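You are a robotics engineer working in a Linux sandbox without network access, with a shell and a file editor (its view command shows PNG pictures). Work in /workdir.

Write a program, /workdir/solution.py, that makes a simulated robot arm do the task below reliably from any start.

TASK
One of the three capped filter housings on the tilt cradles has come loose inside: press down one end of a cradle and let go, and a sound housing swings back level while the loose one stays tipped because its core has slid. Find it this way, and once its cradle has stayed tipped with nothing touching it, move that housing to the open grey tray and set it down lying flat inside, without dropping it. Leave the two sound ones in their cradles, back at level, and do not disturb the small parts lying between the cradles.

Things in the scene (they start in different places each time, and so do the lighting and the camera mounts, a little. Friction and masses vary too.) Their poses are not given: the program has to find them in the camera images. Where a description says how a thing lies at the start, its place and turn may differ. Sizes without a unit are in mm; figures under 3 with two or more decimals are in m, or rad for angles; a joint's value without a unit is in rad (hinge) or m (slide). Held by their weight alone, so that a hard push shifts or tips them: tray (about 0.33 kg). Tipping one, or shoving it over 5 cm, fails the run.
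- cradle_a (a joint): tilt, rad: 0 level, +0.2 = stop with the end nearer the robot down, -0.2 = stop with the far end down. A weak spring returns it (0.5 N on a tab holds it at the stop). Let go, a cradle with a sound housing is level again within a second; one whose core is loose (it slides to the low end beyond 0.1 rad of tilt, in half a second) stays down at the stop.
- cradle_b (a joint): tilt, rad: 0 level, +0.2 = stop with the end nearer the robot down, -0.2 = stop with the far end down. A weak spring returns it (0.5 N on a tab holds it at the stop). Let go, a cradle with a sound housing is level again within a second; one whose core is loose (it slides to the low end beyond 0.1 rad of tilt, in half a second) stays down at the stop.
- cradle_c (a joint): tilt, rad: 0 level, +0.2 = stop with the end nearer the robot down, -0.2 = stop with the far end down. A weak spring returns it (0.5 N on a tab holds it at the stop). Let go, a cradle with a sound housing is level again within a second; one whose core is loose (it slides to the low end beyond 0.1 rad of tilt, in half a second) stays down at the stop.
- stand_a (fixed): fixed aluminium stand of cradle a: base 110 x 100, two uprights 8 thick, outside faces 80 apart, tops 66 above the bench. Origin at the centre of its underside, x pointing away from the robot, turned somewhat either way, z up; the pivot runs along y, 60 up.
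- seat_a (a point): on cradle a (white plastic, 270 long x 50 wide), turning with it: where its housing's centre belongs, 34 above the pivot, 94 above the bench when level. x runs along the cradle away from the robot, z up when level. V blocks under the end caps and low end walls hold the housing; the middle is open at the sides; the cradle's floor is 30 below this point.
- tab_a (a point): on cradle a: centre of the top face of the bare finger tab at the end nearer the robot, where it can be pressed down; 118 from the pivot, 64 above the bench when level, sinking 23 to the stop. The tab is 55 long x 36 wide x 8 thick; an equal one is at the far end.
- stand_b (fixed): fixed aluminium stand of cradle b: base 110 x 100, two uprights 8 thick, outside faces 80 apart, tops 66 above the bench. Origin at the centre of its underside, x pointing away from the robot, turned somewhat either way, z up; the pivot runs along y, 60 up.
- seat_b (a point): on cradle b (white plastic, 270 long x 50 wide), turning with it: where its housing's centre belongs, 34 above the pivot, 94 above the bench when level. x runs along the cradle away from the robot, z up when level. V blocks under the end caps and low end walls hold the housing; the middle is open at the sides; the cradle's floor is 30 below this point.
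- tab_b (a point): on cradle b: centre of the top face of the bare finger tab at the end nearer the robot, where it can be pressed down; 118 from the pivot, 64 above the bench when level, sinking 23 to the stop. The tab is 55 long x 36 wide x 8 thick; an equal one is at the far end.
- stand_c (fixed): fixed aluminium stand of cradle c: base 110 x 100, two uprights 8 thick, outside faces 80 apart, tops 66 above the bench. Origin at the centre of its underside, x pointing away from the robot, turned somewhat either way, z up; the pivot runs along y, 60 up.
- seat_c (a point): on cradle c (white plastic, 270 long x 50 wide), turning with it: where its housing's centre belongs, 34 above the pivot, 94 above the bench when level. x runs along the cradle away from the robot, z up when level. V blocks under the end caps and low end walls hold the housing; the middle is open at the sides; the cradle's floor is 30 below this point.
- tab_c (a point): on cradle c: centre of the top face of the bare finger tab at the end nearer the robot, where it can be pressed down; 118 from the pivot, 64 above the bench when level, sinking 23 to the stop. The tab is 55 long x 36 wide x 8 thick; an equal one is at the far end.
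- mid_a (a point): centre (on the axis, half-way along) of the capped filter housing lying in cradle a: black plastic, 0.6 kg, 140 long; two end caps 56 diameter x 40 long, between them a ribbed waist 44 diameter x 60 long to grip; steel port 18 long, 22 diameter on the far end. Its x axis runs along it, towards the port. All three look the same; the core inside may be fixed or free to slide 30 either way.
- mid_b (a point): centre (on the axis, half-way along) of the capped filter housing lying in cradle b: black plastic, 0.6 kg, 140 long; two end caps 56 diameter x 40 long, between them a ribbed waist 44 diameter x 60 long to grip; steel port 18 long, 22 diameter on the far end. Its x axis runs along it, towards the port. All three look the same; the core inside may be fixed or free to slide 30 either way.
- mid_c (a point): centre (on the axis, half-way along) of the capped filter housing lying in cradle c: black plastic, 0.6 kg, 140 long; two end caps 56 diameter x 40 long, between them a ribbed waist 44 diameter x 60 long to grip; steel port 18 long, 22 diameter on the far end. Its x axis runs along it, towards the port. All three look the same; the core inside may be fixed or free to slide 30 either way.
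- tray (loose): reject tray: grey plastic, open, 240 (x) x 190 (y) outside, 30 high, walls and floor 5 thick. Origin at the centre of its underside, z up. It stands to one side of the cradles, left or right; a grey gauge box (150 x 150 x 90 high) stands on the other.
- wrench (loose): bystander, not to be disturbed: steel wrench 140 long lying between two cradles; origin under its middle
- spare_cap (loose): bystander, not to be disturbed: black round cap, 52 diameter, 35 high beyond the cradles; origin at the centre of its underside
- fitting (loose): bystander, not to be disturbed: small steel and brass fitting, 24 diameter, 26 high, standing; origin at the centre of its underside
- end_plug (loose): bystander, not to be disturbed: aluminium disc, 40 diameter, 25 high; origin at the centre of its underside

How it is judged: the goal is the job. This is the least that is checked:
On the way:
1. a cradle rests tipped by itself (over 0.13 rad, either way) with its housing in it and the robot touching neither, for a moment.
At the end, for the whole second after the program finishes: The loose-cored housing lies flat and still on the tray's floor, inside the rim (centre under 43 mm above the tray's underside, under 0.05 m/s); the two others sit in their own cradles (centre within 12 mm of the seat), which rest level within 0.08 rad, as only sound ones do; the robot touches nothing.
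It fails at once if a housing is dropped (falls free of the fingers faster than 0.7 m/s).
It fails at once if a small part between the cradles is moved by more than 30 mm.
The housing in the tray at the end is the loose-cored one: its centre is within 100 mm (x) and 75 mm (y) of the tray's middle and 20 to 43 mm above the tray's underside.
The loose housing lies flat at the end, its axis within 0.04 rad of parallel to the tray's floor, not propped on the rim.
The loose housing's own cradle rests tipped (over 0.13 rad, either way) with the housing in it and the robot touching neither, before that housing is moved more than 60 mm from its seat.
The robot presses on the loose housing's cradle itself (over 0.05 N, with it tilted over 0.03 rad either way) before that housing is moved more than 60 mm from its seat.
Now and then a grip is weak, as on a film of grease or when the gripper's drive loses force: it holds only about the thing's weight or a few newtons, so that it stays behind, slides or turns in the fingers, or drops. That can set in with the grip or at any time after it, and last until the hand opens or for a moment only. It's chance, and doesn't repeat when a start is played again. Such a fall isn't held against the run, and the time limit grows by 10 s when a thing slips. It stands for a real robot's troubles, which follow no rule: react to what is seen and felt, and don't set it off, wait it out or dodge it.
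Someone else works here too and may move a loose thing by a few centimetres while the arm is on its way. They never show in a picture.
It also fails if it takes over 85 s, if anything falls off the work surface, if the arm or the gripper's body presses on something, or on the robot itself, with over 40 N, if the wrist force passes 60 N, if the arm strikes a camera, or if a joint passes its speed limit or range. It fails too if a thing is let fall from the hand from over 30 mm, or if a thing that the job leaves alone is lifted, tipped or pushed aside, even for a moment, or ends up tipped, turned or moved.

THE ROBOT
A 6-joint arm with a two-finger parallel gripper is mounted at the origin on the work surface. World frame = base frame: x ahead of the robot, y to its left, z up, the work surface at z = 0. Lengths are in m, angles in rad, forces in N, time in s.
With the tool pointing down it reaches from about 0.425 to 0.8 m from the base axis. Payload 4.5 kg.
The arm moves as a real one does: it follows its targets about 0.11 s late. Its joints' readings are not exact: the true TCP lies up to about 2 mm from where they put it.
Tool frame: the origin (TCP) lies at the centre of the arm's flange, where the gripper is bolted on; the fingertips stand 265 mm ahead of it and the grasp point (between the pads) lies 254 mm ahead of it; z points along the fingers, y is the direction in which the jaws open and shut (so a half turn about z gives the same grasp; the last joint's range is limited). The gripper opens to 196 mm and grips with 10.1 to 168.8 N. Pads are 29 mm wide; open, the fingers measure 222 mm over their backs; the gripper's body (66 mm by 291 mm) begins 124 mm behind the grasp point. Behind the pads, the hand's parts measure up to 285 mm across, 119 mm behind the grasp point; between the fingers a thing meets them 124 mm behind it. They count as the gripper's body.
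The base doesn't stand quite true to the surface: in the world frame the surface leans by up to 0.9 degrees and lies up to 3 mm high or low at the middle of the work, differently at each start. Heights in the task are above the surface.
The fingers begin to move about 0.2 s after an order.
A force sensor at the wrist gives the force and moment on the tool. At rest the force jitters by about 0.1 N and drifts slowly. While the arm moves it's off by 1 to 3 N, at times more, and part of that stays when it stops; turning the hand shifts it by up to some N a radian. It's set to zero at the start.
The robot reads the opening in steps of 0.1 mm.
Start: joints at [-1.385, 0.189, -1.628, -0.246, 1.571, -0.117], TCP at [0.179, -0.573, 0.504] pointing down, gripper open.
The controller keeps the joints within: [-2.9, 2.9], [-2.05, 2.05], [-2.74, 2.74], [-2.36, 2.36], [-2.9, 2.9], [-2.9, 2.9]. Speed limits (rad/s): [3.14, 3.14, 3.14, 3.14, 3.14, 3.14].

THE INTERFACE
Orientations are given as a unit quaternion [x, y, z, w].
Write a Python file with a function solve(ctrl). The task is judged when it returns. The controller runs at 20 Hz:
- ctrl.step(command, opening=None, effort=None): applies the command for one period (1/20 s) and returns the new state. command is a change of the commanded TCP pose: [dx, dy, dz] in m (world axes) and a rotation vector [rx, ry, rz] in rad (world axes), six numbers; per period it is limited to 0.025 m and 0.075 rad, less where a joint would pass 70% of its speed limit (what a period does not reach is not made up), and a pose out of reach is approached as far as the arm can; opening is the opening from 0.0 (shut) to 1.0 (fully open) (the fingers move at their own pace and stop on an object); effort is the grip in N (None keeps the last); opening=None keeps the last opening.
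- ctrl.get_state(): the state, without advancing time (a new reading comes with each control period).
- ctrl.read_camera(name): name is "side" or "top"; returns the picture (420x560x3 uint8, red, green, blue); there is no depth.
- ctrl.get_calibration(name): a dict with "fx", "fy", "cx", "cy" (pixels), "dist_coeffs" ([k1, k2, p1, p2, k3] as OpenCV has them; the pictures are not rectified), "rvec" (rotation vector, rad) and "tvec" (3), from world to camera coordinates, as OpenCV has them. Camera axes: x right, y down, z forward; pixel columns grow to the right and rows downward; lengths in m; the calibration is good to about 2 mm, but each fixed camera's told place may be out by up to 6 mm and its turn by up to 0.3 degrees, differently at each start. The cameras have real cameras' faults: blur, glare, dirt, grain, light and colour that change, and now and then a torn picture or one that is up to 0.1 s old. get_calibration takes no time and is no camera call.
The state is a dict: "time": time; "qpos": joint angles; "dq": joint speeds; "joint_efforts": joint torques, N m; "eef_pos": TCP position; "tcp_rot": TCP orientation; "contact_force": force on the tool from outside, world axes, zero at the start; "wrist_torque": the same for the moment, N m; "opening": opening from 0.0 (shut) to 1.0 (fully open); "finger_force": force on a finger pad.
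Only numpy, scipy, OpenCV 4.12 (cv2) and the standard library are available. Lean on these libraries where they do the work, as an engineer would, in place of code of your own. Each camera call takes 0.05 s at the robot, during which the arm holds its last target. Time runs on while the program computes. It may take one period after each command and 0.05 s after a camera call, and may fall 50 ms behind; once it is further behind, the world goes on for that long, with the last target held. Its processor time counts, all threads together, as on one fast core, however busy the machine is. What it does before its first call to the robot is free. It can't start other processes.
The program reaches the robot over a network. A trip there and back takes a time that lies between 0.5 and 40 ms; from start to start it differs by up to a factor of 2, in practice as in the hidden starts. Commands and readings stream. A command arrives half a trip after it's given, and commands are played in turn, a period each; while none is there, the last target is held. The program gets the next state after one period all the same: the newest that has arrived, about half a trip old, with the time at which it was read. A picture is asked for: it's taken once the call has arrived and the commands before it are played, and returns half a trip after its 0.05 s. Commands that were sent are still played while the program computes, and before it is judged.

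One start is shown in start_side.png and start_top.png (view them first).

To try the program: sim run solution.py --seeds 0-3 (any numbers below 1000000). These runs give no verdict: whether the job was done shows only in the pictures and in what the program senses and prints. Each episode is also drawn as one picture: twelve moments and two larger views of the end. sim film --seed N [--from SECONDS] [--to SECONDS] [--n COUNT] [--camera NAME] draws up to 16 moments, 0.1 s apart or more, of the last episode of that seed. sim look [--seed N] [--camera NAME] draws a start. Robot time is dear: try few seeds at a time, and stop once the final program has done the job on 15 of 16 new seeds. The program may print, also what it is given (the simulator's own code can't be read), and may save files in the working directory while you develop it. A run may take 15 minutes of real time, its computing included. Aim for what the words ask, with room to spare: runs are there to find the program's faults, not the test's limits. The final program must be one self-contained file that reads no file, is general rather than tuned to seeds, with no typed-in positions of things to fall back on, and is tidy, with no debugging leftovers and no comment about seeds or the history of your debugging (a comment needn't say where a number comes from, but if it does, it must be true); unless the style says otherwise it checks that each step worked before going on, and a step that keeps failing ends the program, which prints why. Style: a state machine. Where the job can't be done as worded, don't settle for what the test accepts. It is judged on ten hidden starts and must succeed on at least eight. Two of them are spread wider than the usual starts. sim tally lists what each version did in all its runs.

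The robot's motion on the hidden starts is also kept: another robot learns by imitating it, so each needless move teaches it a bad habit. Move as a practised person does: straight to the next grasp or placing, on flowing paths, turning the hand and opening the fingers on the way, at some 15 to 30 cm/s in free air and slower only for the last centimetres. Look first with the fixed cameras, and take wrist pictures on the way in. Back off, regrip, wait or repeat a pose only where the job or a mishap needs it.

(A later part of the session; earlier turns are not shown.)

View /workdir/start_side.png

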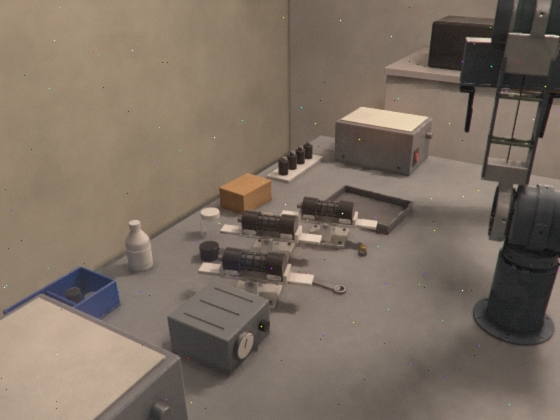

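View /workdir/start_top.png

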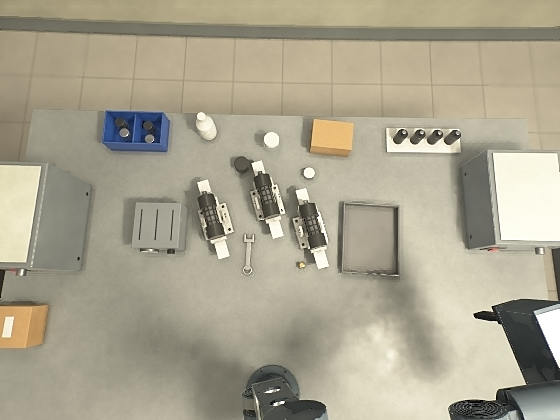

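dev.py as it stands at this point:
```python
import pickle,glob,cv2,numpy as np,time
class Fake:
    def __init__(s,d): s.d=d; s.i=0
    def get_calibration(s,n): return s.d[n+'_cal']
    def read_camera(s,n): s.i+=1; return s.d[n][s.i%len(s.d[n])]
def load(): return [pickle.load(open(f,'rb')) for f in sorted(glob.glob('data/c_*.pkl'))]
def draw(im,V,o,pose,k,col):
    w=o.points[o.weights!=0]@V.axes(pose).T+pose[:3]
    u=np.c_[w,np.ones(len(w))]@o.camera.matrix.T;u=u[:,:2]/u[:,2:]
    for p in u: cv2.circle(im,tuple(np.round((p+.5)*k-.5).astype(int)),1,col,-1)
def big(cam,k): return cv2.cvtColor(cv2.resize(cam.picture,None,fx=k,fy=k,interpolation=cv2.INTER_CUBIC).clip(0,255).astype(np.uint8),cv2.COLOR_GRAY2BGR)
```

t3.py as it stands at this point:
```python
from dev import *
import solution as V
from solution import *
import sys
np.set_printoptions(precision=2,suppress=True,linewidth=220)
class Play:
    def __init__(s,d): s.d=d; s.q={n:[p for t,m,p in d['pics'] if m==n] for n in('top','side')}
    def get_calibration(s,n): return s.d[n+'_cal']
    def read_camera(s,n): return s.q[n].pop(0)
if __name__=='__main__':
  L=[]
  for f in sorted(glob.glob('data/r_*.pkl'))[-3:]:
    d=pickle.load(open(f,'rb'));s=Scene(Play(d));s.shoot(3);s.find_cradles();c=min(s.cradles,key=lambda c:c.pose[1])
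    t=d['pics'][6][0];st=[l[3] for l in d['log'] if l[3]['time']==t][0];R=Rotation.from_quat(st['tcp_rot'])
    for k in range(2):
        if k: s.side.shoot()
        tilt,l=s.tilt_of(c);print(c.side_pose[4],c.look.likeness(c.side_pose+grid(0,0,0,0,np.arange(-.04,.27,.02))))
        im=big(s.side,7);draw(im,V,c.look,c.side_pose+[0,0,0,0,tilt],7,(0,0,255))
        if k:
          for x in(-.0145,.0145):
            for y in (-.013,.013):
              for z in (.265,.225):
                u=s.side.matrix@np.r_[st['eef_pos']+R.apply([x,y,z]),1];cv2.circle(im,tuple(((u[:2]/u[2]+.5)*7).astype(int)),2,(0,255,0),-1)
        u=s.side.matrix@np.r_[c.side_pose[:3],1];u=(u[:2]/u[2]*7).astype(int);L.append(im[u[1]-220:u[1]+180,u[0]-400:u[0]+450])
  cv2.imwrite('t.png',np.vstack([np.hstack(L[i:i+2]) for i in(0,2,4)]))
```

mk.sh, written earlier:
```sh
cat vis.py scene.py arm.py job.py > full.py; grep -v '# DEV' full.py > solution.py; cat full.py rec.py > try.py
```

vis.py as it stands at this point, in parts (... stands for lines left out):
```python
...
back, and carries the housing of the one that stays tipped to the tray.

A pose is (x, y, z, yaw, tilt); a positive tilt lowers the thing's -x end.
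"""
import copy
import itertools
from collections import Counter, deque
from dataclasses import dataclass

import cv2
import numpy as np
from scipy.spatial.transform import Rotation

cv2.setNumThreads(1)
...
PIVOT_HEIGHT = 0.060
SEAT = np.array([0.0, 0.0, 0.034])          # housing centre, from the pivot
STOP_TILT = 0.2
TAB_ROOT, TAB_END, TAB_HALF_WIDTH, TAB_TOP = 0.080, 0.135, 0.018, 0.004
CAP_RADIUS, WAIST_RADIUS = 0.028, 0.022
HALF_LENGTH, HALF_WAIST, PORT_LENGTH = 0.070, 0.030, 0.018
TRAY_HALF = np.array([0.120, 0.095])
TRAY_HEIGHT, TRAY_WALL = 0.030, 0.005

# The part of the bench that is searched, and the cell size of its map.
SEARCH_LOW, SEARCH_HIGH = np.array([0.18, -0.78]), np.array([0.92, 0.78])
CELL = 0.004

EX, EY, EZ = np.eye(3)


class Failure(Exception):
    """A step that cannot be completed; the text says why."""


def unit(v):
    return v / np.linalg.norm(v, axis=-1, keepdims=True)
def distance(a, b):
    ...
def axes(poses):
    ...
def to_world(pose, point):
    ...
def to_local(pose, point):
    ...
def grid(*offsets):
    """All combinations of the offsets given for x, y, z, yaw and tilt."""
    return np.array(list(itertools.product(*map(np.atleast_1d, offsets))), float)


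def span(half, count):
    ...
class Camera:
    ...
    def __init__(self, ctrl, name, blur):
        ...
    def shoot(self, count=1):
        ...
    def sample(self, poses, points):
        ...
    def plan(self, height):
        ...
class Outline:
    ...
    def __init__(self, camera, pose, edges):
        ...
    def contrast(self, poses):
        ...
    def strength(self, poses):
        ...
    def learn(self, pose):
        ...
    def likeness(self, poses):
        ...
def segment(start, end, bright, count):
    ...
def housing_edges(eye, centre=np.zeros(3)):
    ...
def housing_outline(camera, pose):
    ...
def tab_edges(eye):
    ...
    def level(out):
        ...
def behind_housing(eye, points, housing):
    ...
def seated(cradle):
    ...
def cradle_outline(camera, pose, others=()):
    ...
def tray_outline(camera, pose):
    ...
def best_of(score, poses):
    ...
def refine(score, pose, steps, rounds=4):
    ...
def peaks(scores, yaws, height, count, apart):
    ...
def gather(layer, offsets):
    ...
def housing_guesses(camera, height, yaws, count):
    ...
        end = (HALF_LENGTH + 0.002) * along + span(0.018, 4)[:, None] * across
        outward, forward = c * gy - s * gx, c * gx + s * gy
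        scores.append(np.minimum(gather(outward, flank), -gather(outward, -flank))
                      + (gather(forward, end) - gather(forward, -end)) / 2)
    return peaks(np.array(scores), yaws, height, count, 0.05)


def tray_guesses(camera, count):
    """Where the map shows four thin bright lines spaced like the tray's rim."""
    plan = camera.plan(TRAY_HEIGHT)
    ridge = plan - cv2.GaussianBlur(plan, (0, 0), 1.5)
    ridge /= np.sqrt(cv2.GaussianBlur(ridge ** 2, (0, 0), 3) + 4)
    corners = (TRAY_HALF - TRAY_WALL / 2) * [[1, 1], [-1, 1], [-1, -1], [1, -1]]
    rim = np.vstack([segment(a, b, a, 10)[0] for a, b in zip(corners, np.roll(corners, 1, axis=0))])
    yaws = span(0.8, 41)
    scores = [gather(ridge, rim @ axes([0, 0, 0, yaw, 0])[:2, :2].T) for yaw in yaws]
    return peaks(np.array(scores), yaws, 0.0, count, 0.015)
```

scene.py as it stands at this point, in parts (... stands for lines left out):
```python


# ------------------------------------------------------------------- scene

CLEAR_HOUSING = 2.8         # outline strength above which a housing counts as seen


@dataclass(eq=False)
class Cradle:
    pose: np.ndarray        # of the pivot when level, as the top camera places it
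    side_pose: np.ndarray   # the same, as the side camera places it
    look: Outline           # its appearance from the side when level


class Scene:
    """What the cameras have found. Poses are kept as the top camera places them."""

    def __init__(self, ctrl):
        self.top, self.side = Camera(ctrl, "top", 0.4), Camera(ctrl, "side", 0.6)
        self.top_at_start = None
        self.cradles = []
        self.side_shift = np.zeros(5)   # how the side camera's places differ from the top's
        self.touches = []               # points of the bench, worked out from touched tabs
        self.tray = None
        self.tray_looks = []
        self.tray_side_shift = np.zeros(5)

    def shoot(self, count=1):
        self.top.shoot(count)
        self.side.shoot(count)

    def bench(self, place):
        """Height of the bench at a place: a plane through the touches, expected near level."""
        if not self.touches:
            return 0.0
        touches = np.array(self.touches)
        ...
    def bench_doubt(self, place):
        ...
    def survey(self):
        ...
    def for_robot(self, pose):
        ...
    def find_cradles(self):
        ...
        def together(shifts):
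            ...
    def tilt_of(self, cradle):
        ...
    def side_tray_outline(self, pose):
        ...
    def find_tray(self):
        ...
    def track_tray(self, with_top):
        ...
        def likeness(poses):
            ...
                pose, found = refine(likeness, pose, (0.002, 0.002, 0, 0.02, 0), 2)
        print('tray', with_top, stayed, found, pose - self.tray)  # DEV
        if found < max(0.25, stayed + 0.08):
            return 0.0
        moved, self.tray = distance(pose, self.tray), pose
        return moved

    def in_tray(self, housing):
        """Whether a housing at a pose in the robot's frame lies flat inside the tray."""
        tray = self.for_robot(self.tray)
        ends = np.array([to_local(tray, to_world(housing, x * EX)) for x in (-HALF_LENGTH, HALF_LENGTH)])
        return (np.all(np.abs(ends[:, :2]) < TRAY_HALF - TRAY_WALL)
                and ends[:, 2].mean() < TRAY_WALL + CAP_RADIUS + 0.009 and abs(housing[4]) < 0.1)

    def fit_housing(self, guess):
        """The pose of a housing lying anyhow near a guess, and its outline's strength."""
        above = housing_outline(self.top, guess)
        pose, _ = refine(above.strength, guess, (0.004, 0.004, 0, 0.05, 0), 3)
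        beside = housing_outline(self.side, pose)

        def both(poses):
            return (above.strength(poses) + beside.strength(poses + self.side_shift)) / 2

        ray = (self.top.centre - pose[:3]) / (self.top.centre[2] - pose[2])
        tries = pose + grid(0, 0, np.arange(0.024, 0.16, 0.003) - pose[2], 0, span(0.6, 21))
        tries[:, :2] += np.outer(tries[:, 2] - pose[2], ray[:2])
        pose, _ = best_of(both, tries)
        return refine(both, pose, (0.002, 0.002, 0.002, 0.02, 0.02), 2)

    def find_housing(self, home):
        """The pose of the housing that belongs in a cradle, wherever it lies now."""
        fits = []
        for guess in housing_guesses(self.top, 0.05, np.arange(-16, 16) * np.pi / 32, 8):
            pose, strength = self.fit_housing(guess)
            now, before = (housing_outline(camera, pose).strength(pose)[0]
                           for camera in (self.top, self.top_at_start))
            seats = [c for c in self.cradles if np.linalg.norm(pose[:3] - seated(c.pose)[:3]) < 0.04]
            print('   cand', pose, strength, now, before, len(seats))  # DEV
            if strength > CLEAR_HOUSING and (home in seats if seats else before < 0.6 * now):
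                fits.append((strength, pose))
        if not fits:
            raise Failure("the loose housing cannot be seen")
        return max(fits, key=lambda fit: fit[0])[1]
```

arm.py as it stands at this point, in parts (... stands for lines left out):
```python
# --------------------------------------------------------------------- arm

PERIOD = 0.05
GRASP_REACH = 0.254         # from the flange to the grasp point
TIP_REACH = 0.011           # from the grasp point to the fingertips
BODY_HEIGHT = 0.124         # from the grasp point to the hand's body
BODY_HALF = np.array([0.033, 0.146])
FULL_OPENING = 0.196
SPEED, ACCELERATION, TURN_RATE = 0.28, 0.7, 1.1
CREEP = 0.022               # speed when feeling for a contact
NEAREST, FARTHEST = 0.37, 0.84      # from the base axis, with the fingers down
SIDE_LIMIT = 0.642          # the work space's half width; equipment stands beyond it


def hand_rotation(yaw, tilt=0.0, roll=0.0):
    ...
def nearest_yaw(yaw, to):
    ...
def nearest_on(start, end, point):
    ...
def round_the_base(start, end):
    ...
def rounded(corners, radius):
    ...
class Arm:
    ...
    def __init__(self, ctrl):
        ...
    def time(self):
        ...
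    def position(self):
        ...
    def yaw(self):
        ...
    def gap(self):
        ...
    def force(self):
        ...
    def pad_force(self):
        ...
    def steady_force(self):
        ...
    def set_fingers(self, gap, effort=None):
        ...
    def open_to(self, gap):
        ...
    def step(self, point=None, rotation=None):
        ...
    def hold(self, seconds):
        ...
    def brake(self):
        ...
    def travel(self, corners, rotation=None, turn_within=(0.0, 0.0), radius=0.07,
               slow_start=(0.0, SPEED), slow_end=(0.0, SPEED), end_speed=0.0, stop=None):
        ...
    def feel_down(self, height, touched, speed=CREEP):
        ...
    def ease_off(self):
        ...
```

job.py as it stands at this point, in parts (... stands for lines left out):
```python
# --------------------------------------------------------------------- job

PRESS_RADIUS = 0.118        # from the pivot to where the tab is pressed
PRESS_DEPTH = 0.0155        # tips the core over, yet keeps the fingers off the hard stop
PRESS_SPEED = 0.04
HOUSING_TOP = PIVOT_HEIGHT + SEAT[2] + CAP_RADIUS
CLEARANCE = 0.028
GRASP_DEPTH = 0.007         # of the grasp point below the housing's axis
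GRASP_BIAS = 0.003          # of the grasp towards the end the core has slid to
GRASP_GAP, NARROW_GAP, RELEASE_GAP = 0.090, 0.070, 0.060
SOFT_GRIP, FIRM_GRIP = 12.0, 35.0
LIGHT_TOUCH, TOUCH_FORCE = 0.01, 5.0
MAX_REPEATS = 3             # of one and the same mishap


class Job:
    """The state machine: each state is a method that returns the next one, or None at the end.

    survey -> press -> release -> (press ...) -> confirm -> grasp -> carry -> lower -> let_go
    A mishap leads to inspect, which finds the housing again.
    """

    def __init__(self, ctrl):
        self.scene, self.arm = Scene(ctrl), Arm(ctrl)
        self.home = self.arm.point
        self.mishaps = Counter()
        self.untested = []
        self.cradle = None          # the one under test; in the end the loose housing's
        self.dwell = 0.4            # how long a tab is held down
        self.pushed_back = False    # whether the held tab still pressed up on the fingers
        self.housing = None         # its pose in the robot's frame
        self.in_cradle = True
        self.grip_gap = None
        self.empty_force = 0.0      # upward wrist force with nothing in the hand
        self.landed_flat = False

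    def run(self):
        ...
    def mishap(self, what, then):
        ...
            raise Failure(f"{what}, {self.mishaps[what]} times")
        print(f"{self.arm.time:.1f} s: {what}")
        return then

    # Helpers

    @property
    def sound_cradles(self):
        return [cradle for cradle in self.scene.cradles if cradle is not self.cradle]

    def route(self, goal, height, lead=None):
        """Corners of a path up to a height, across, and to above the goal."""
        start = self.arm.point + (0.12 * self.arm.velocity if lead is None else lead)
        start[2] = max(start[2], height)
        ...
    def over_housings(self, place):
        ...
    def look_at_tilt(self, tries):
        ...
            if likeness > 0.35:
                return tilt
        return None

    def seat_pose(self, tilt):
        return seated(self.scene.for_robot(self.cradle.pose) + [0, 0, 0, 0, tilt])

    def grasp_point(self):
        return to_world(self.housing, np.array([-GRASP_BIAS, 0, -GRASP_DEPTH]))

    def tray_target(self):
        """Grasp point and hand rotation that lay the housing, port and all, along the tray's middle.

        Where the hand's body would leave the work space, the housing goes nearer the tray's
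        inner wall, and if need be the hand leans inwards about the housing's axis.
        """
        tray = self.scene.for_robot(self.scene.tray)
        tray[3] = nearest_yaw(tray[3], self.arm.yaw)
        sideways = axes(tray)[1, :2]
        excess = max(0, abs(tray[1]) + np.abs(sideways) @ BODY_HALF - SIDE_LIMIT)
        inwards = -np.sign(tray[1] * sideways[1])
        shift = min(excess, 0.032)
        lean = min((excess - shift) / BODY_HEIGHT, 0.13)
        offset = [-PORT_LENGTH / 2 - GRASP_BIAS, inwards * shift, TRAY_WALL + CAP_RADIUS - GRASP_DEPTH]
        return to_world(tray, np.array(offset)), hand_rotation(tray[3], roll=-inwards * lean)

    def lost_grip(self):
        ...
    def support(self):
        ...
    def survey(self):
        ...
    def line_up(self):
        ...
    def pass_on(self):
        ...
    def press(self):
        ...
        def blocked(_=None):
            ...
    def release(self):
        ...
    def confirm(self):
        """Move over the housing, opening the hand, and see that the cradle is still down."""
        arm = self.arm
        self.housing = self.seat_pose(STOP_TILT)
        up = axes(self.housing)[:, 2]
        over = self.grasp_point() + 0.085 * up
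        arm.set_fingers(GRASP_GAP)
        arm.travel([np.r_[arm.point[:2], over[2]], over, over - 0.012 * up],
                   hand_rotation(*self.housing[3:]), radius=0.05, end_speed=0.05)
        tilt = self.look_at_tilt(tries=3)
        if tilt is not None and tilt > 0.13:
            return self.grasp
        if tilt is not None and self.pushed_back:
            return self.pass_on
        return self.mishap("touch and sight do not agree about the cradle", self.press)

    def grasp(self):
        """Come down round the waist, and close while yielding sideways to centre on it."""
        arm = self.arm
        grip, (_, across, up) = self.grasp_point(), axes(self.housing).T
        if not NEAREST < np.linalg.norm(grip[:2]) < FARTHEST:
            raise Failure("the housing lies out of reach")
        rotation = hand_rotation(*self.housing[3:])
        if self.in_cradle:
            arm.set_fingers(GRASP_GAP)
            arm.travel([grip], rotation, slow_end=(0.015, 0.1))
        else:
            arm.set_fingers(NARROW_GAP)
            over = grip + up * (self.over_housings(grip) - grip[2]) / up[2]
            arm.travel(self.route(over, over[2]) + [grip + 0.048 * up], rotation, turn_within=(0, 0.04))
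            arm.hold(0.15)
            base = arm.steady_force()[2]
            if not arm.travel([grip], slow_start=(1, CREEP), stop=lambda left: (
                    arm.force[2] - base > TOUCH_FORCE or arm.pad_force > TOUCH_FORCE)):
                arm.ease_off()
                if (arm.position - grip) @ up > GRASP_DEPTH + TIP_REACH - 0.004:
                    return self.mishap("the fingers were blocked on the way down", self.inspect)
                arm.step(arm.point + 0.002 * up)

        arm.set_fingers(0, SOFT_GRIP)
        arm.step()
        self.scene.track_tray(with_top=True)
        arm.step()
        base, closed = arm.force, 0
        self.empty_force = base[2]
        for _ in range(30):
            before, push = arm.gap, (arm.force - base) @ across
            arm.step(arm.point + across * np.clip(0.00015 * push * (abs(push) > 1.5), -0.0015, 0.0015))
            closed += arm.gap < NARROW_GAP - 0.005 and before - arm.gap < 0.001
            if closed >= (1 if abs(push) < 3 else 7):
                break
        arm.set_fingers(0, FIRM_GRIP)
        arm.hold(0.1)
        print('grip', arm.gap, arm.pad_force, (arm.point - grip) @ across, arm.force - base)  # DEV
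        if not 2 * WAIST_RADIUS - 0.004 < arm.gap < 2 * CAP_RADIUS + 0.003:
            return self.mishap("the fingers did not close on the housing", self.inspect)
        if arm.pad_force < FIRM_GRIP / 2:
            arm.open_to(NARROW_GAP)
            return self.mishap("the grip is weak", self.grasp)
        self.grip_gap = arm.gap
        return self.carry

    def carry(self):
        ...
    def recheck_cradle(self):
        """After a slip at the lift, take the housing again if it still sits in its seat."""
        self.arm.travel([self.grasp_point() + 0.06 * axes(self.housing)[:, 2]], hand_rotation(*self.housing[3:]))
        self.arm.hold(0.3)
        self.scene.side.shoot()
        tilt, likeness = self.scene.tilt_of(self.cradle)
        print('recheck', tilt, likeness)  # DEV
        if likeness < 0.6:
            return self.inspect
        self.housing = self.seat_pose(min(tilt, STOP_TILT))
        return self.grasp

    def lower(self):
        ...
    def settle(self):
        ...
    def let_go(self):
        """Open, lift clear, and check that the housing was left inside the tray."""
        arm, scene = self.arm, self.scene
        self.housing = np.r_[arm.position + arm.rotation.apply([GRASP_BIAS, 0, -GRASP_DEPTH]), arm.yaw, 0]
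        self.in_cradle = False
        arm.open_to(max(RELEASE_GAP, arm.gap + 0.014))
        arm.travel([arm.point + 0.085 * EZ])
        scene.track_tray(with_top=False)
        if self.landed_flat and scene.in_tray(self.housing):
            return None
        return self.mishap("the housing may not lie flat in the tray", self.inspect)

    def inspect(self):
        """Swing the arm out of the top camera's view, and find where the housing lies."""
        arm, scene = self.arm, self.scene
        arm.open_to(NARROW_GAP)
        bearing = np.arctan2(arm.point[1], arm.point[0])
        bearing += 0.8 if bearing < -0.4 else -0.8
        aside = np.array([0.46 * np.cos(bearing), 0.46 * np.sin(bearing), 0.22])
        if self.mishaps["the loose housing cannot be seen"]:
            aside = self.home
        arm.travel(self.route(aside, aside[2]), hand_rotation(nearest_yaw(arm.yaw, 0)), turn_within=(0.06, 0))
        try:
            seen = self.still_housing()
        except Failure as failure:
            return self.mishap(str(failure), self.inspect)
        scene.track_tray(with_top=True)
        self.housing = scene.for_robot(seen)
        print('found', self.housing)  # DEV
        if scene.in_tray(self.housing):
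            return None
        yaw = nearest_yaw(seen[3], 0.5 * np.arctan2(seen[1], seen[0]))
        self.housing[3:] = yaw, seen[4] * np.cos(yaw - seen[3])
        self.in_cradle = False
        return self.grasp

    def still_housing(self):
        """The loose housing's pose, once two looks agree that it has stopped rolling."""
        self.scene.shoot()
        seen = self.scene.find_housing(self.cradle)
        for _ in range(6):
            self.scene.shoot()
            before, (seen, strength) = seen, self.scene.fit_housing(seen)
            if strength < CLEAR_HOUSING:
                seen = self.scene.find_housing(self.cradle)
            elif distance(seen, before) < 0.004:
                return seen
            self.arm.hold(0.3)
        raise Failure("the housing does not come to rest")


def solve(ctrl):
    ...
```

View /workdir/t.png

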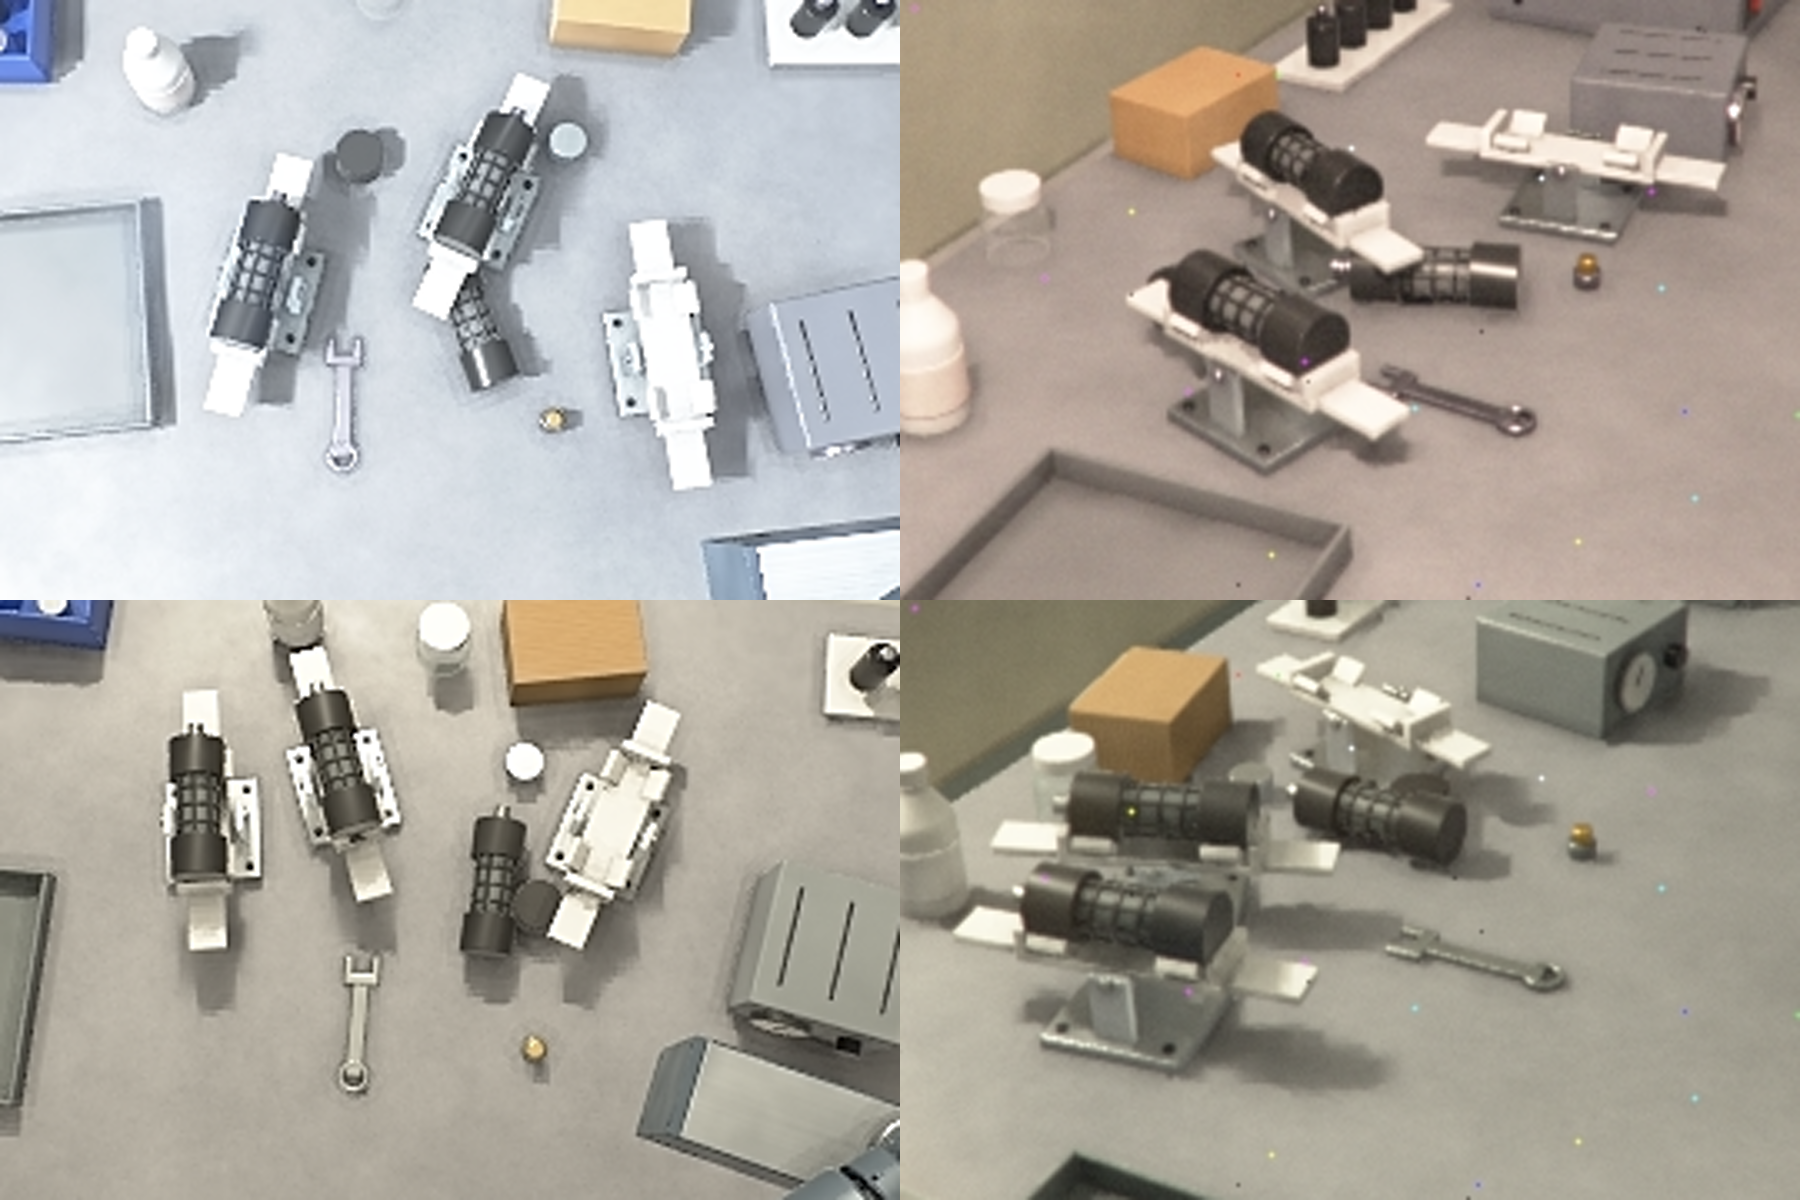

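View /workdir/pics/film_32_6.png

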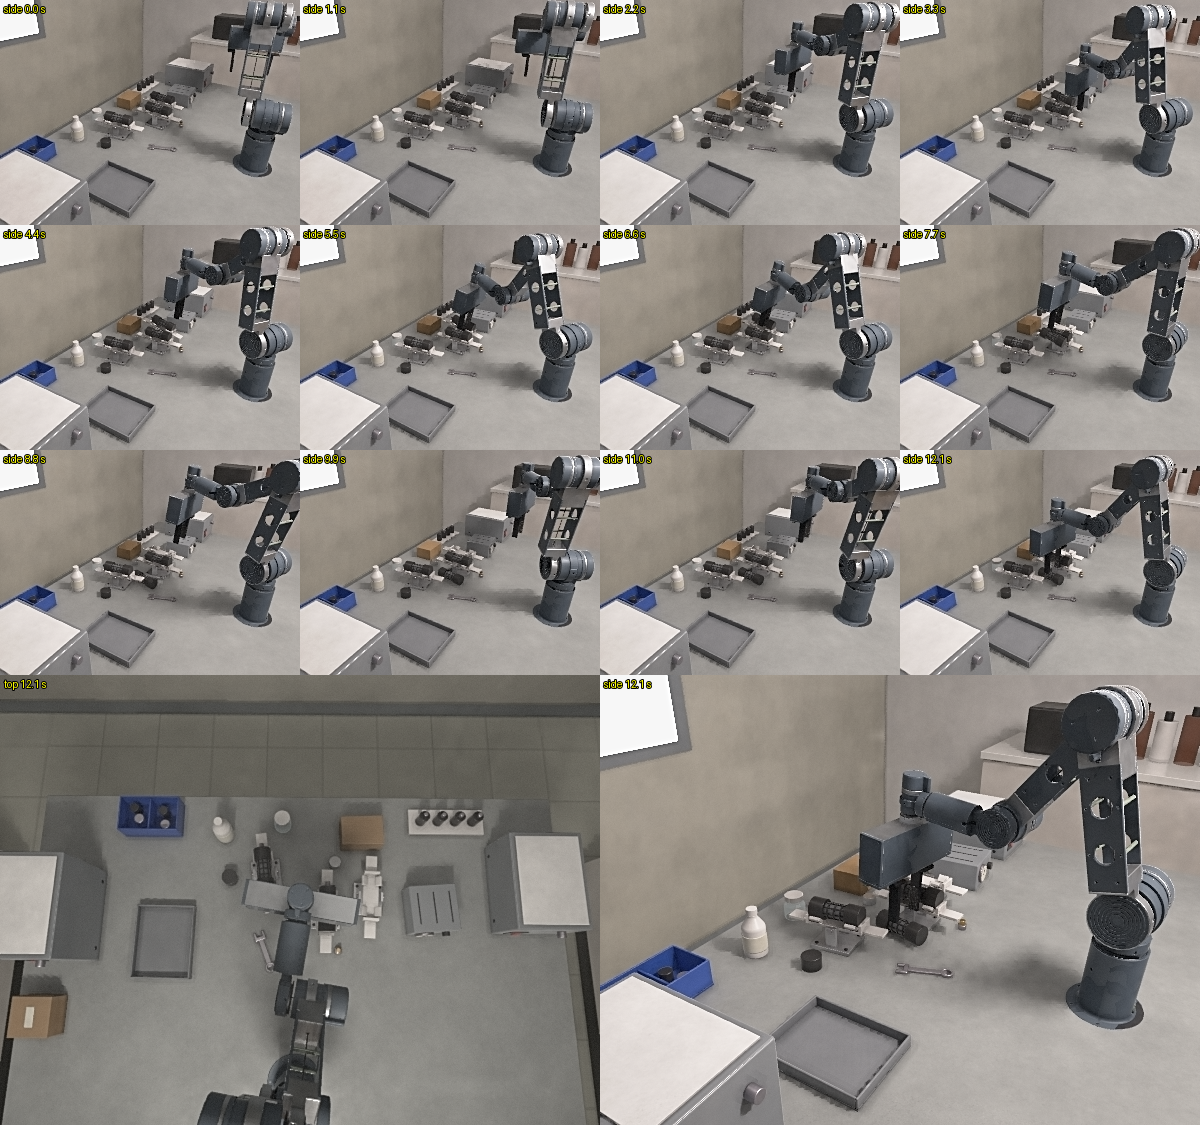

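```bash
cd /workdir; python3 - <<'E'
def edit(fn,*pairs):
    s=open(fn).read()
    for p in pairs:
        if len(p)==2:
            assert p[0] in s,p[0]
            s=s.replace(*p)
        else:
            i=s.index(p[0]);j=s.index(p[1],i) if p[1] else len(s);s=s[:i]+p[2]+s[j:]
    open(fn,'w').write(s)
edit('vis.py',("def tray_guesses",'''def darkened_guesses(camera, earlier, count):
    """Where a bar of a housing's size has turned dark since an earlier picture."""
    now, before = camera.plan(CAP_RADIUS), earlier.plan(CAP_RADIUS)
    ratio = (now + 10) / (before + 10)
    darkened = np.clip(0.85 - ratio / float(np.median(ratio)), 0, 0.4)
    body = grid(span(0.06, 9), span(0.016, 3))
    beside = grid(span(0.06, 7), (-0.05, 0.05))
    scores = []
    for yaw in ALL_YAWS:
        turn = axes([0, 0, 0, yaw, 0])[:2, :2].T
        scores.append(gather(darkened, body @ turn) - gather(darkened, beside @ turn))
    return peaks(np.array(scores), ALL_YAWS, CAP_RADIUS, count, 0.04)


def tray_guesses'''),("EX, EY, EZ = np.eye(3)\n","EX, EY, EZ = np.eye(3)\nALL_YAWS = np.arange(-16, 16) * np.pi / 32\n"),
('''    """All combinations of the offsets given for x, y, z, yaw and tilt."""''','''    """All combinations of the values given for each coordinate, one to a row."""'''))
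edit('scene.py',("    def in_tray","    def fit_housing",'''    def in_tray(self, housing):
        """Whether a housing at a pose in the robot's frame lies flat inside the tray."""
        tray = self.for_robot(self.tray)
        ends = np.array([to_local(tray, to_world(housing, x * EX))
                         for x in (-HALF_LENGTH, HALF_LENGTH + PORT_LENGTH)])
        return (np.all(np.abs(ends[:, :2]) < TRAY_HALF - TRAY_WALL + 0.002)
                and ends[:, 2].mean() < TRAY_WALL + CAP_RADIUS + 0.02 and abs(housing[4]) < 0.1)

    def clearance(self, points, empty):
        """Distance of points in the robot's frame from the cradles and the tray's walls."""
        blocks = []
        for cradle in self.cradles:
            pose = self.for_robot(cradle.pose)
            top = 0.025 if cradle is empty else SEAT[2] + CAP_RADIUS
            blocks += [(pose, (-0.016, -0.045, -PIVOT_HEIGHT), (0.016, 0.045, 0.006)),
                       (pose, (-TAB_ROOT, -CAP_RADIUS, -TAB_TOP), (TAB_ROOT, CAP_RADIUS, top)),
                       (pose, (-TAB_END, -TAB_HALF_WIDTH, -TAB_TOP), (TAB_END, TAB_HALF_WIDTH, TAB_TOP))]
        tray, (x, y) = self.for_robot(self.tray), TRAY_HALF
        for low, high in (((-x, -y), (x, TRAY_WALL - y)), ((-x, y - TRAY_WALL), (x, y)),
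                          ((-x, -y), (TRAY_WALL - x, y)), ((x - TRAY_WALL, -y), (x, y))):
            blocks.append((tray, (*low, 0), (*high, TRAY_HEIGHT)))
        nearest = np.inf
        for pose, low, high in blocks:
            local = (points - pose[:3]) @ axes(pose)
            beyond = np.maximum(low - local, local - high)
            nearest = np.minimum(nearest, np.linalg.norm(np.maximum(beyond, 0), axis=-1)
                                 + np.minimum(beyond.max(axis=-1), 0))
        return nearest

'''),("    def fit_housing",None,'''    def fit_housing(self, guess):
        """The pose of a housing lying anyhow near a guess, and its outline's strength."""
        above = housing_outline(self.top, guess)
        pose, _ = refine(above.strength, guess, (0.006, 0.006, 0, 0.06, 0), 3)
        beside = housing_outline(self.side, pose)
        ray = (self.top.centre - pose[:3]) / (self.top.centre[2] - pose[2])

        def both(poses):
            return (above.strength(poses) + beside.strength(poses + self.side_shift)) / 2

        def moved_to(start, heights, tilts):
            tries = start + grid(0, 0, heights - start[2], 0, tilts - start[4])
            tries[:, :2] += np.outer(tries[:, 2] - start[2], ray[:2])
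            return tries

        pose, _ = best_of(both, moved_to(pose, np.arange(0.022, 0.16, 0.003), span(0.6, 21)))
        pose, strength = refine(both, pose, (0.002, 0.002, 0.002, 0.02, 0.02), 2)
        if pose[2] < CAP_RADIUS + 0.012 and abs(pose[4]) < 0.12:
            pose = moved_to(pose, CAP_RADIUS + TRAY_WALL / 2, 0)[0]
        return pose, strength

    def find_housing(self, home):
        """The pose of the housing that belongs in a cradle, wherever it lies now."""
        caps = grid((-0.06, -0.05, -0.04, 0.04, 0.05, 0.06), span(0.015, 3), 0)
        black = np.median(self.top_at_start.sample(np.array([seated(c.pose) for c in self.cradles]), caps))
        grey = np.median(self.top_at_start.plan(0))
        fits = []
        for guess in (housing_guesses(self.top, 0.05, ALL_YAWS, 6)
                      + darkened_guesses(self.top, self.top_at_start, 4)):
            pose, strength = self.fit_housing(guess)
            now, before = (housing_outline(camera, pose).strength(pose)[0]
                           for camera in (self.top, self.top_at_start))
            shade = np.percentile(self.top.sample(pose[None], caps), 35)
            seats = [c for c in self.cradles if np.linalg.norm(pose[:3] - seated(c.pose)[:3]) < 0.04]
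            print('   cand', pose, np.round([strength, now, before, (shade - black) / (grey - black)], 2), len(seats))  # DEV
            if (strength > CLEAR_HOUSING and shade < black + 0.35 * (grey - black)
                    and (home in seats if seats else before < 0.6 * now)):
                fits.append((strength, pose))
        if not fits:
            raise Failure("the loose housing cannot be seen")
        return max(fits, key=lambda fit: fit[0])[1]
'''))
edit('arm.py',("FULL_OPENING = 0.196\n","FINGER_WIDTH, FINGER_THICKNESS = 0.029, 0.013\nFULL_OPENING = 0.196\n"))
edit('job.py',
("GRASP_DEPTH =","SOFT_GRIP,","RELEASE_GAP = 0.060\n"),
("class Job:",'''@dataclass
class Grip:
    """How the hand takes a housing. The defaults suit one in its cradle."""
    along: float = -0.003       # of the grasp point from the middle, here towards the slid core
    depth: float = 0.007        # of the grasp point beyond the axis
    roll: float = 0.0           # of the hand about the axis
    gap: float = 0.090          # of the fingers on the way in

    def place(self, housing):
        """Grasp point and hand rotation for a housing at a pose."""
        rotation = hand_rotation(*housing[3:], self.roll)
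        return housing[:3] + rotation.apply([self.along, 0, self.depth]), rotation

    def hand_points(self, housing):
        """Points on the fingers and on the underside of the hand's body."""
        point, rotation = self.place(housing)
        faces = self.gap / 2 + np.array([0, FINGER_THICKNESS])
        fingers = grid(span(FINGER_WIDTH / 2, 3), np.r_[-faces, faces], np.linspace(-BODY_HEIGHT, TIP_REACH, 20))
        body = grid(span(BODY_HALF[0], 3), span(BODY_HALF[1], 15), -BODY_HEIGHT)
        return point + rotation.apply(np.vstack([fingers, body]))


class Job:'''),
("        self.in_cradle = True\n","        self.in_cradle = True\n        self.grip = Grip()\n        self.blocked = []           # places where something unseen stopped a finger\n"),
("    def grasp_point","    def tray_target",'''    def choose_grip(self):
        """The plainest grip on a stray housing that keeps the hand off what stands round it."""
        floor = self.scene.bench(self.housing) + TRAY_WALL / 2

        def merit(grip):
            points = grip.hand_points(self.housing)
            room = min(self.scene.clearance(points, self.cradle).min(), 2 * (points[:, 2].min() - floor), 0.01)
            tried = sum(distance(grip.place(self.housing)[0], place) < 0.025 for place in self.blocked)
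            return room - 0.008 * abs(grip.roll) - 0.07 * abs(grip.along) + 0.1 * grip.depth - 0.008 * tried

        spots = [(along, 2 * WAIST_RADIUS) for along in span(0.009, 3)]
        spots += [(along, 2 * CAP_RADIUS) for along in span(0.052, 2)]
        grips = [Grip(along, depth, roll, width + 0.018) for along, width in spots
                 for depth in (0.005, -0.003) for roll in span(0.45, 7)]
        grip = max(grips, key=merit)
        print('grip choice', grip, merit(grip))  # DEV
        if self.scene.clearance(grip.hand_points(self.housing), self.cradle).min() < -0.003:
            raise Failure("the housing lies where the fingers cannot get round it")
        return grip

    def way_out(self):
        """The shortest level slide after which a stray housing can be lifted straight up."""
        along, across, _ = axes(self.housing * [1, 1, 1, 1, 0]).T
        spine = np.array([to_world(self.housing, x * EX) for x in span(HALF_LENGTH - 0.012, 7)])

        def room(shifts):
            return self.scene.clearance(spine + shifts[:, None], self.cradle).min() - CAP_RADIUS

        def merit(slide):
            sliding = room(np.linspace(0, 1, 6)[:, None] * slide + 0.008 * EZ)
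            rising = room(slide + np.linspace(0.015, 0.13, 12)[:, None] * EZ)
            return min(sliding + 0.01, rising, 0.012) - 0.1 * np.linalg.norm(slide)

        return max((length * way for length in np.arange(0, 0.1, 0.015)
                    for way in (along, -along, across, -across)), key=merit)

'''),
("offset = [-PORT_LENGTH / 2 - GRASP_BIAS, inwards * shift, TRAY_WALL + CAP_RADIUS - GRASP_DEPTH]\n        return to_world(tray, np.array(offset)), hand_rotation(tray[3], roll=-inwards * lean)",
 "centre = to_world(tray, np.array([-PORT_LENGTH / 2, inwards * shift, TRAY_WALL + CAP_RADIUS]))\n        return replace(self.grip, roll=-inwards * lean).place(np.r_[centre, tray[3], 0])"),
('''        up = axes(self.housing)[:, 2]
        over = self.grasp_point() + 0.085 * up
        arm.set_fingers(GRASP_GAP)
        arm.travel([np.r_[arm.point[:2], over[2]], over, over - 0.012 * up],
                   hand_rotation(*self.housing[3:]), radius=0.05, end_speed=0.05)
''','''        point, rotation = self.grip.place(self.housing)
        up = -rotation.apply(EZ)
        over = point + 0.085 * up
        arm.set_fingers(self.grip.gap)
        arm.travel([np.r_[arm.point[:2], over[2]], over, over - 0.012 * up], rotation,
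                   radius=0.05, end_speed=0.05)
'''),
("            return self.grasp\n        if tilt is not None and self","            return self.reach_in_cradle\n        if tilt is not None and self"),
("    def grasp(self)","    def lower",'''    def reach_in_cradle(self):
        """Bring the open fingers down round the waist."""
        self.arm.travel([self.grip.place(self.housing)[0]], self.grip.place(self.housing)[1],
                        slow_end=(0.015, 0.1))
        return self.grasp

    def reach_for_stray(self):
        """Bring the fingers round a housing that lies elsewhere, feeling for the last stretch."""
        arm = self.arm
        self.grip = self.choose_grip()
        point, rotation = self.grip.place(self.housing)
        if not NEAREST < np.linalg.norm(point[:2]) < FARTHEST:
            raise Failure("the housing lies out of reach")
        up = -rotation.apply(EZ)
        tight = self.scene.clearance(self.grip.hand_points(self.housing), self.cradle).min() < 0.009
        wary = max(0.05, self.over_housings(point) - point[2] - 0.06 if tight else 0)
        over = point + up * max(wary + 0.02, self.over_housings(point) - point[2] + 0.01) / up[2]
        arm.set_fingers(self.grip.gap)
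        arm.travel(self.route(over, over[2]) + [point + wary * up], rotation, turn_within=(0, 0.04), radius=0.03)
        arm.hold(0.15)
        base = arm.steady_force()[2]
        if not arm.travel([point], slow_start=(1, CREEP),
                          stop=lambda left: arm.force[2] - base > TOUCH_FORCE or arm.pad_force > 2):
            arm.step(arm.position + 0.002 * up)
            self.grip.depth -= (arm.point - point) @ up
            if self.grip.depth + TIP_REACH < 0.005:
                self.blocked.append(point)
                return self.mishap("the fingers were blocked on the way down", self.inspect)
        return self.grasp

    def grasp(self):
        """Close softly, yielding sideways to centre on the housing, then grip firmly."""
        arm = self.arm
        across = arm.rotation.apply(EY)
        start = arm.point  # DEV
        arm.set_fingers(0, SOFT_GRIP)
        arm.step()
        self.scene.track_tray(with_top=True)
        base, closed = None, 0
        for _ in range(30):
            before, push = arm.gap, 0 if base is None else (arm.force - base) @ across
            arm.step(arm.point + across * np.clip(0.00015 * push * (abs(push) > 1.5), -0.0015, 0.0015))
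            base = arm.force if base is None else base
            closed += arm.gap < self.grip.gap - 0.008 and before - arm.gap < 0.001
            if closed >= (1 if abs(push) < 3 else 7):
                break
        self.empty_force = base[2]
        effort = FIRM_GRIP * (2 if abs(self.grip.along) > HALF_WAIST else 1)
        arm.set_fingers(0, effort)
        arm.hold(0.1)
        print('grip', arm.gap, arm.pad_force, (arm.point - start) @ across, arm.force - base)  # DEV
        if not 2 * WAIST_RADIUS - 0.004 < arm.gap < 2 * CAP_RADIUS + 0.003:
            return self.mishap("the fingers did not close on the housing", self.inspect)
        if arm.pad_force < effort / 2:
            arm.open_to(self.grip.gap)
            return self.mishap("the grip is weak", self.grasp)
        self.grip_gap = arm.gap
        return self.carry

    def carry(self):
        """Lift the housing and swing it over to the tray, levelling it on the way."""
        arm = self.arm
        picked = arm.point
        rest, rotation = self.tray_target()
        in_the_way = any(distance(nearest_on(picked, rest, cradle.pose), cradle.pose) < 0.11
                         for cradle in self.scene.cradles if cradle is not self.cradle)
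        obstacle = HOUSING_TOP if in_the_way or not self.in_cradle else HOUSING_TOP - 0.03
        height = max(self.scene.bench(picked) + obstacle + CLEARANCE + CAP_RADIUS, picked[2] + 0.05)
        if self.in_cradle:
            off_the_end_wall = 0.01 * axes(self.housing)[:, 0]
            corners, careful = self.route(rest, height, off_the_end_wall), (0.02, 0.1)
        else:
            slide = self.way_out()
            print('slide', slide)  # DEV
            corners = [picked + 0.008 * EZ, picked + slide + 0.008 * EZ, picked + slide + 0.03 * EZ]
            corners += self.route(rest, height, slide)
            careful = (np.linalg.norm(slide) + 0.06, 0.05)

        def snagged():
            return np.linalg.norm(arm.force) > SNAG_FORCE

        if arm.travel(corners + [rest + 0.075 * EZ], rotation, radius=0.045, slow_start=careful,
                      turn_within=(0.02 if self.in_cradle else careful[0] + 0.05, 0.0), end_speed=0.1,
                      stop=lambda left: self.lost_grip() or snagged()):
            return self.lower
        if not self.lost_grip():
            arm.step(arm.position)
            arm.velocity = np.zeros(3)
            return self.mishap("the housing caught on something", self.put_back(picked))
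        arm.set_fingers(self.grip.gap, SOFT_GRIP)
        arm.brake()
        if self.in_cradle and distance(arm.point, picked) < 0.02:
            return self.mishap("the housing stayed behind", self.recheck_cradle)
        return self.mishap("the housing slipped out of the fingers", self.inspect)

    def put_back(self, picked):
        """Return a snagged housing to where it lay, or, if it is already up, go over the snag."""
        arm = self.arm
        if np.linalg.norm(arm.point - picked) < 0.08:
            arm.travel([picked + 0.002 * EZ], slow_start=(1, 0.04), stop=lambda left: self.support() > 3 * TOUCH_FORCE)
            return self.inspect
        return self.carry

    def recheck_cradle(self):
        """After a slip at the lift, take the housing again if it still sits in its seat."""
        point, rotation = self.grip.place(self.housing)
        self.arm.travel([point - 0.06 * rotation.apply(EZ)], rotation)
        self.arm.hold(0.3)
        self.scene.side.shoot()
        tilt, likeness = self.scene.tilt_of(self.cradle)
        print('recheck', tilt, likeness)  # DEV
        if likeness < 0.55:
            return self.inspect
        self.housing = self.seat_pose(min(tilt, STOP_TILT))
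        return self.reach_in_cradle

'''),
("np.r_[arm.position + arm.rotation.apply([GRASP_BIAS, 0, -GRASP_DEPTH]), arm.yaw, 0]","np.r_[arm.position - arm.rotation.apply([self.grip.along, 0, self.grip.depth]), arm.yaw, 0]"),
("LIGHT_TOUCH, TOUCH_FORCE = 0.01, 5.0","LIGHT_TOUCH, TOUCH_FORCE, SNAG_FORCE = 0.01, 5.0, 32.0"),
("    @property\n    def sound_cradles","    def route",""),
("    def inspect","    def still_housing",'''    def inspect(self):
        """Swing the arm out of the top camera's view, and find where the housing lies."""
        arm, scene = self.arm, self.scene
        last_yaw = arm.yaw
        arm.open_to(self.grip.gap)
        bearing = np.arctan2(arm.point[1], arm.point[0])
        bearing += 0.9 if bearing < -0.4 else -0.9
        aside = np.array([0.46 * np.cos(bearing), 0.46 * np.sin(bearing), 0.22])
        if self.mishaps["the loose housing cannot be seen"]:
            aside = self.home
        rise = max(0, self.over_housings(arm.point) - arm.point[2])
        back_out = -rise * arm.rotation.apply(EZ)
        arm.travel([arm.point + back_out] + self.route(aside, aside[2], back_out),
                   hand_rotation(last_yaw), turn_within=(rise, 0))
        try:
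            seen = self.still_housing()
        except Failure as failure:
            return self.mishap(str(failure), self.inspect)
        scene.track_tray(with_top=True)
        yaw = nearest_yaw(seen[3], np.clip(last_yaw, -0.8, 0.8))
        self.housing = np.r_[scene.for_robot(seen)[:3], yaw, seen[4] * np.cos(yaw - seen[3])]
        self.in_cradle = False
        print('found', self.housing)  # DEV
        return None if scene.in_tray(self.housing) else self.reach_for_stray

'''))
edit('vis.py',("import dataclass","import dataclass, replace"))
E
sh mk.sh; cat > t6.py <<'E'
from dev import *
from t3 import Play
from full import *
import sys
np.set_printoptions(precision=3,suppress=True,linewidth=220)
for f in sys.argv[1:]:
    d=pickle.load(open(f,'rb'));p=Play(d);p.get_state=lambda:d['log'][0][3];j=Job(p);s=j.scene;s.survey()
    j.cradle=min(s.cradles,key=lambda c:c.pose[1])
    t0=[l[3]['time'] for l in d['log'] if 'inspect' in l[4]][0]
    p.q={n:[q for t,m,q in d['pics'] if m==n and t>t0] for n in('top','side')}
    s.shoot();t=time.process_time();j.housing=s.for_robot(s.find_housing(j.cradle));t1=time.process_time();print(j.housing,j.choose_grip(),j.way_out(),t1-t,time.process_time()-t1)
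E
OPENBLAS_NUM_THREADS=1 python3 t6.py data/r_1799219097436256927.pkl data/r_1799219067991074257.pkl
```

```text
   cand [ 0.565  0.16   0.097 -0.27  -0.01 ] [7.91 9.18 9.19 0.06] 1
   cand [ 0.654 -0.066  0.093 -0.438 -0.04 ] [ 7.86  8.42  9.04 -0.2 ] 1
   cand [ 0.479 -0.31   0.071  0.063 -0.02 ] [3.46 4.76 2.06 0.15] 0
   cand [ 0.855 -0.544  0.033 -1.376 -0.14 ] [ 5.61  4.71  4.73 -0.03] 0
   cand [ 0.485 -0.523  0.102  0.196  0.02 ] [2.75 4.03 4.08 0.43] 0
   cand [ 0.857 -0.488  0.03  -1.391  0.   ] [5.43 4.45 4.47 0.02] 0
   cand [ 0.501 -0.077  0.103  0.484  0.27 ] [3.34 2.97 0.87 0.08] 0
   cand [ 0.29  -0.518  0.114 -0.935 -0.34 ] [ 2.47  2.58 -0.08  0.15] 0
   cand [ 0.253 -0.438  0.153 -1.078 -0.38 ] [ 2.54  3.1  -0.13  0.28] 0
   cand [ 0.485 -0.084  0.105  0.804  0.25 ] [2.58 2.62 0.77 0.51] 0
grip choice Grip(along=np.float64(0.0), depth=-0.003, roll=np.float64(0.45), gap=0.062) -0.00625746088675206
[ 0.479 -0.309  0.071  0.063 -0.02 ] Grip(along=np.float64(0.0), depth=-0.003, roll=np.float64(0.45), gap=0.062) [ 0.001 -0.015 -0.   ] 0.580598497 0.1485705020000001
   cand [0.67  0.116 0.093 0.383 0.03 ] [ 6.8   9.46  9.58 -0.  ] 1
   cand [0.608 0.249 0.093 0.181 0.   ] [ 7.77  9.86  9.84 -0.04] 1
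   cand [ 0.445 -0.382  0.064  1.374 -0.04 ] [3.66 5.27 3.32 0.16] 0
   cand [ 0.574 -0.054  0.03  -0.015  0.   ] [ 5.58  6.93  2.15 -0.03] 0
   cand [ 0.856 -0.496  0.03   1.533  0.   ] [4.99 4.9  4.9  0.  ] 0
   cand [ 0.857 -0.55   0.03   1.533  0.   ] [4.48 4.83 4.8  0.03] 0
   cand [ 0.579 -0.072  0.03   0.363  0.   ] [3.89 4.46 0.63 0.01] 0
   cand [ 0.262 -0.392  0.163 -0.89  -0.24 ] [2.8  3.47 0.03 0.03] 0
   cand [ 0.283 -0.418  0.154 -0.852 -0.32 ] [ 3.04  3.24 -0.03  0.18] 0
   cand [ 0.25  -0.379  0.163 -0.9   -0.18 ] [2.57 3.41 0.1  0.09] 0
grip choice Grip(along=np.float64(0.0), depth=0.005, roll=np.float64(-5.551115123125783e-17), gap=0.062) 0.0105
[ 0.578 -0.053  0.03  -0.015  0.   ] Grip(along=np.float64(0.0), depth=0.005, roll=np.float64(-5.551115123125783e-17), gap=0.062) [ 0. -0.  0.] 0.5886430430000003 0.1547805229999999
```

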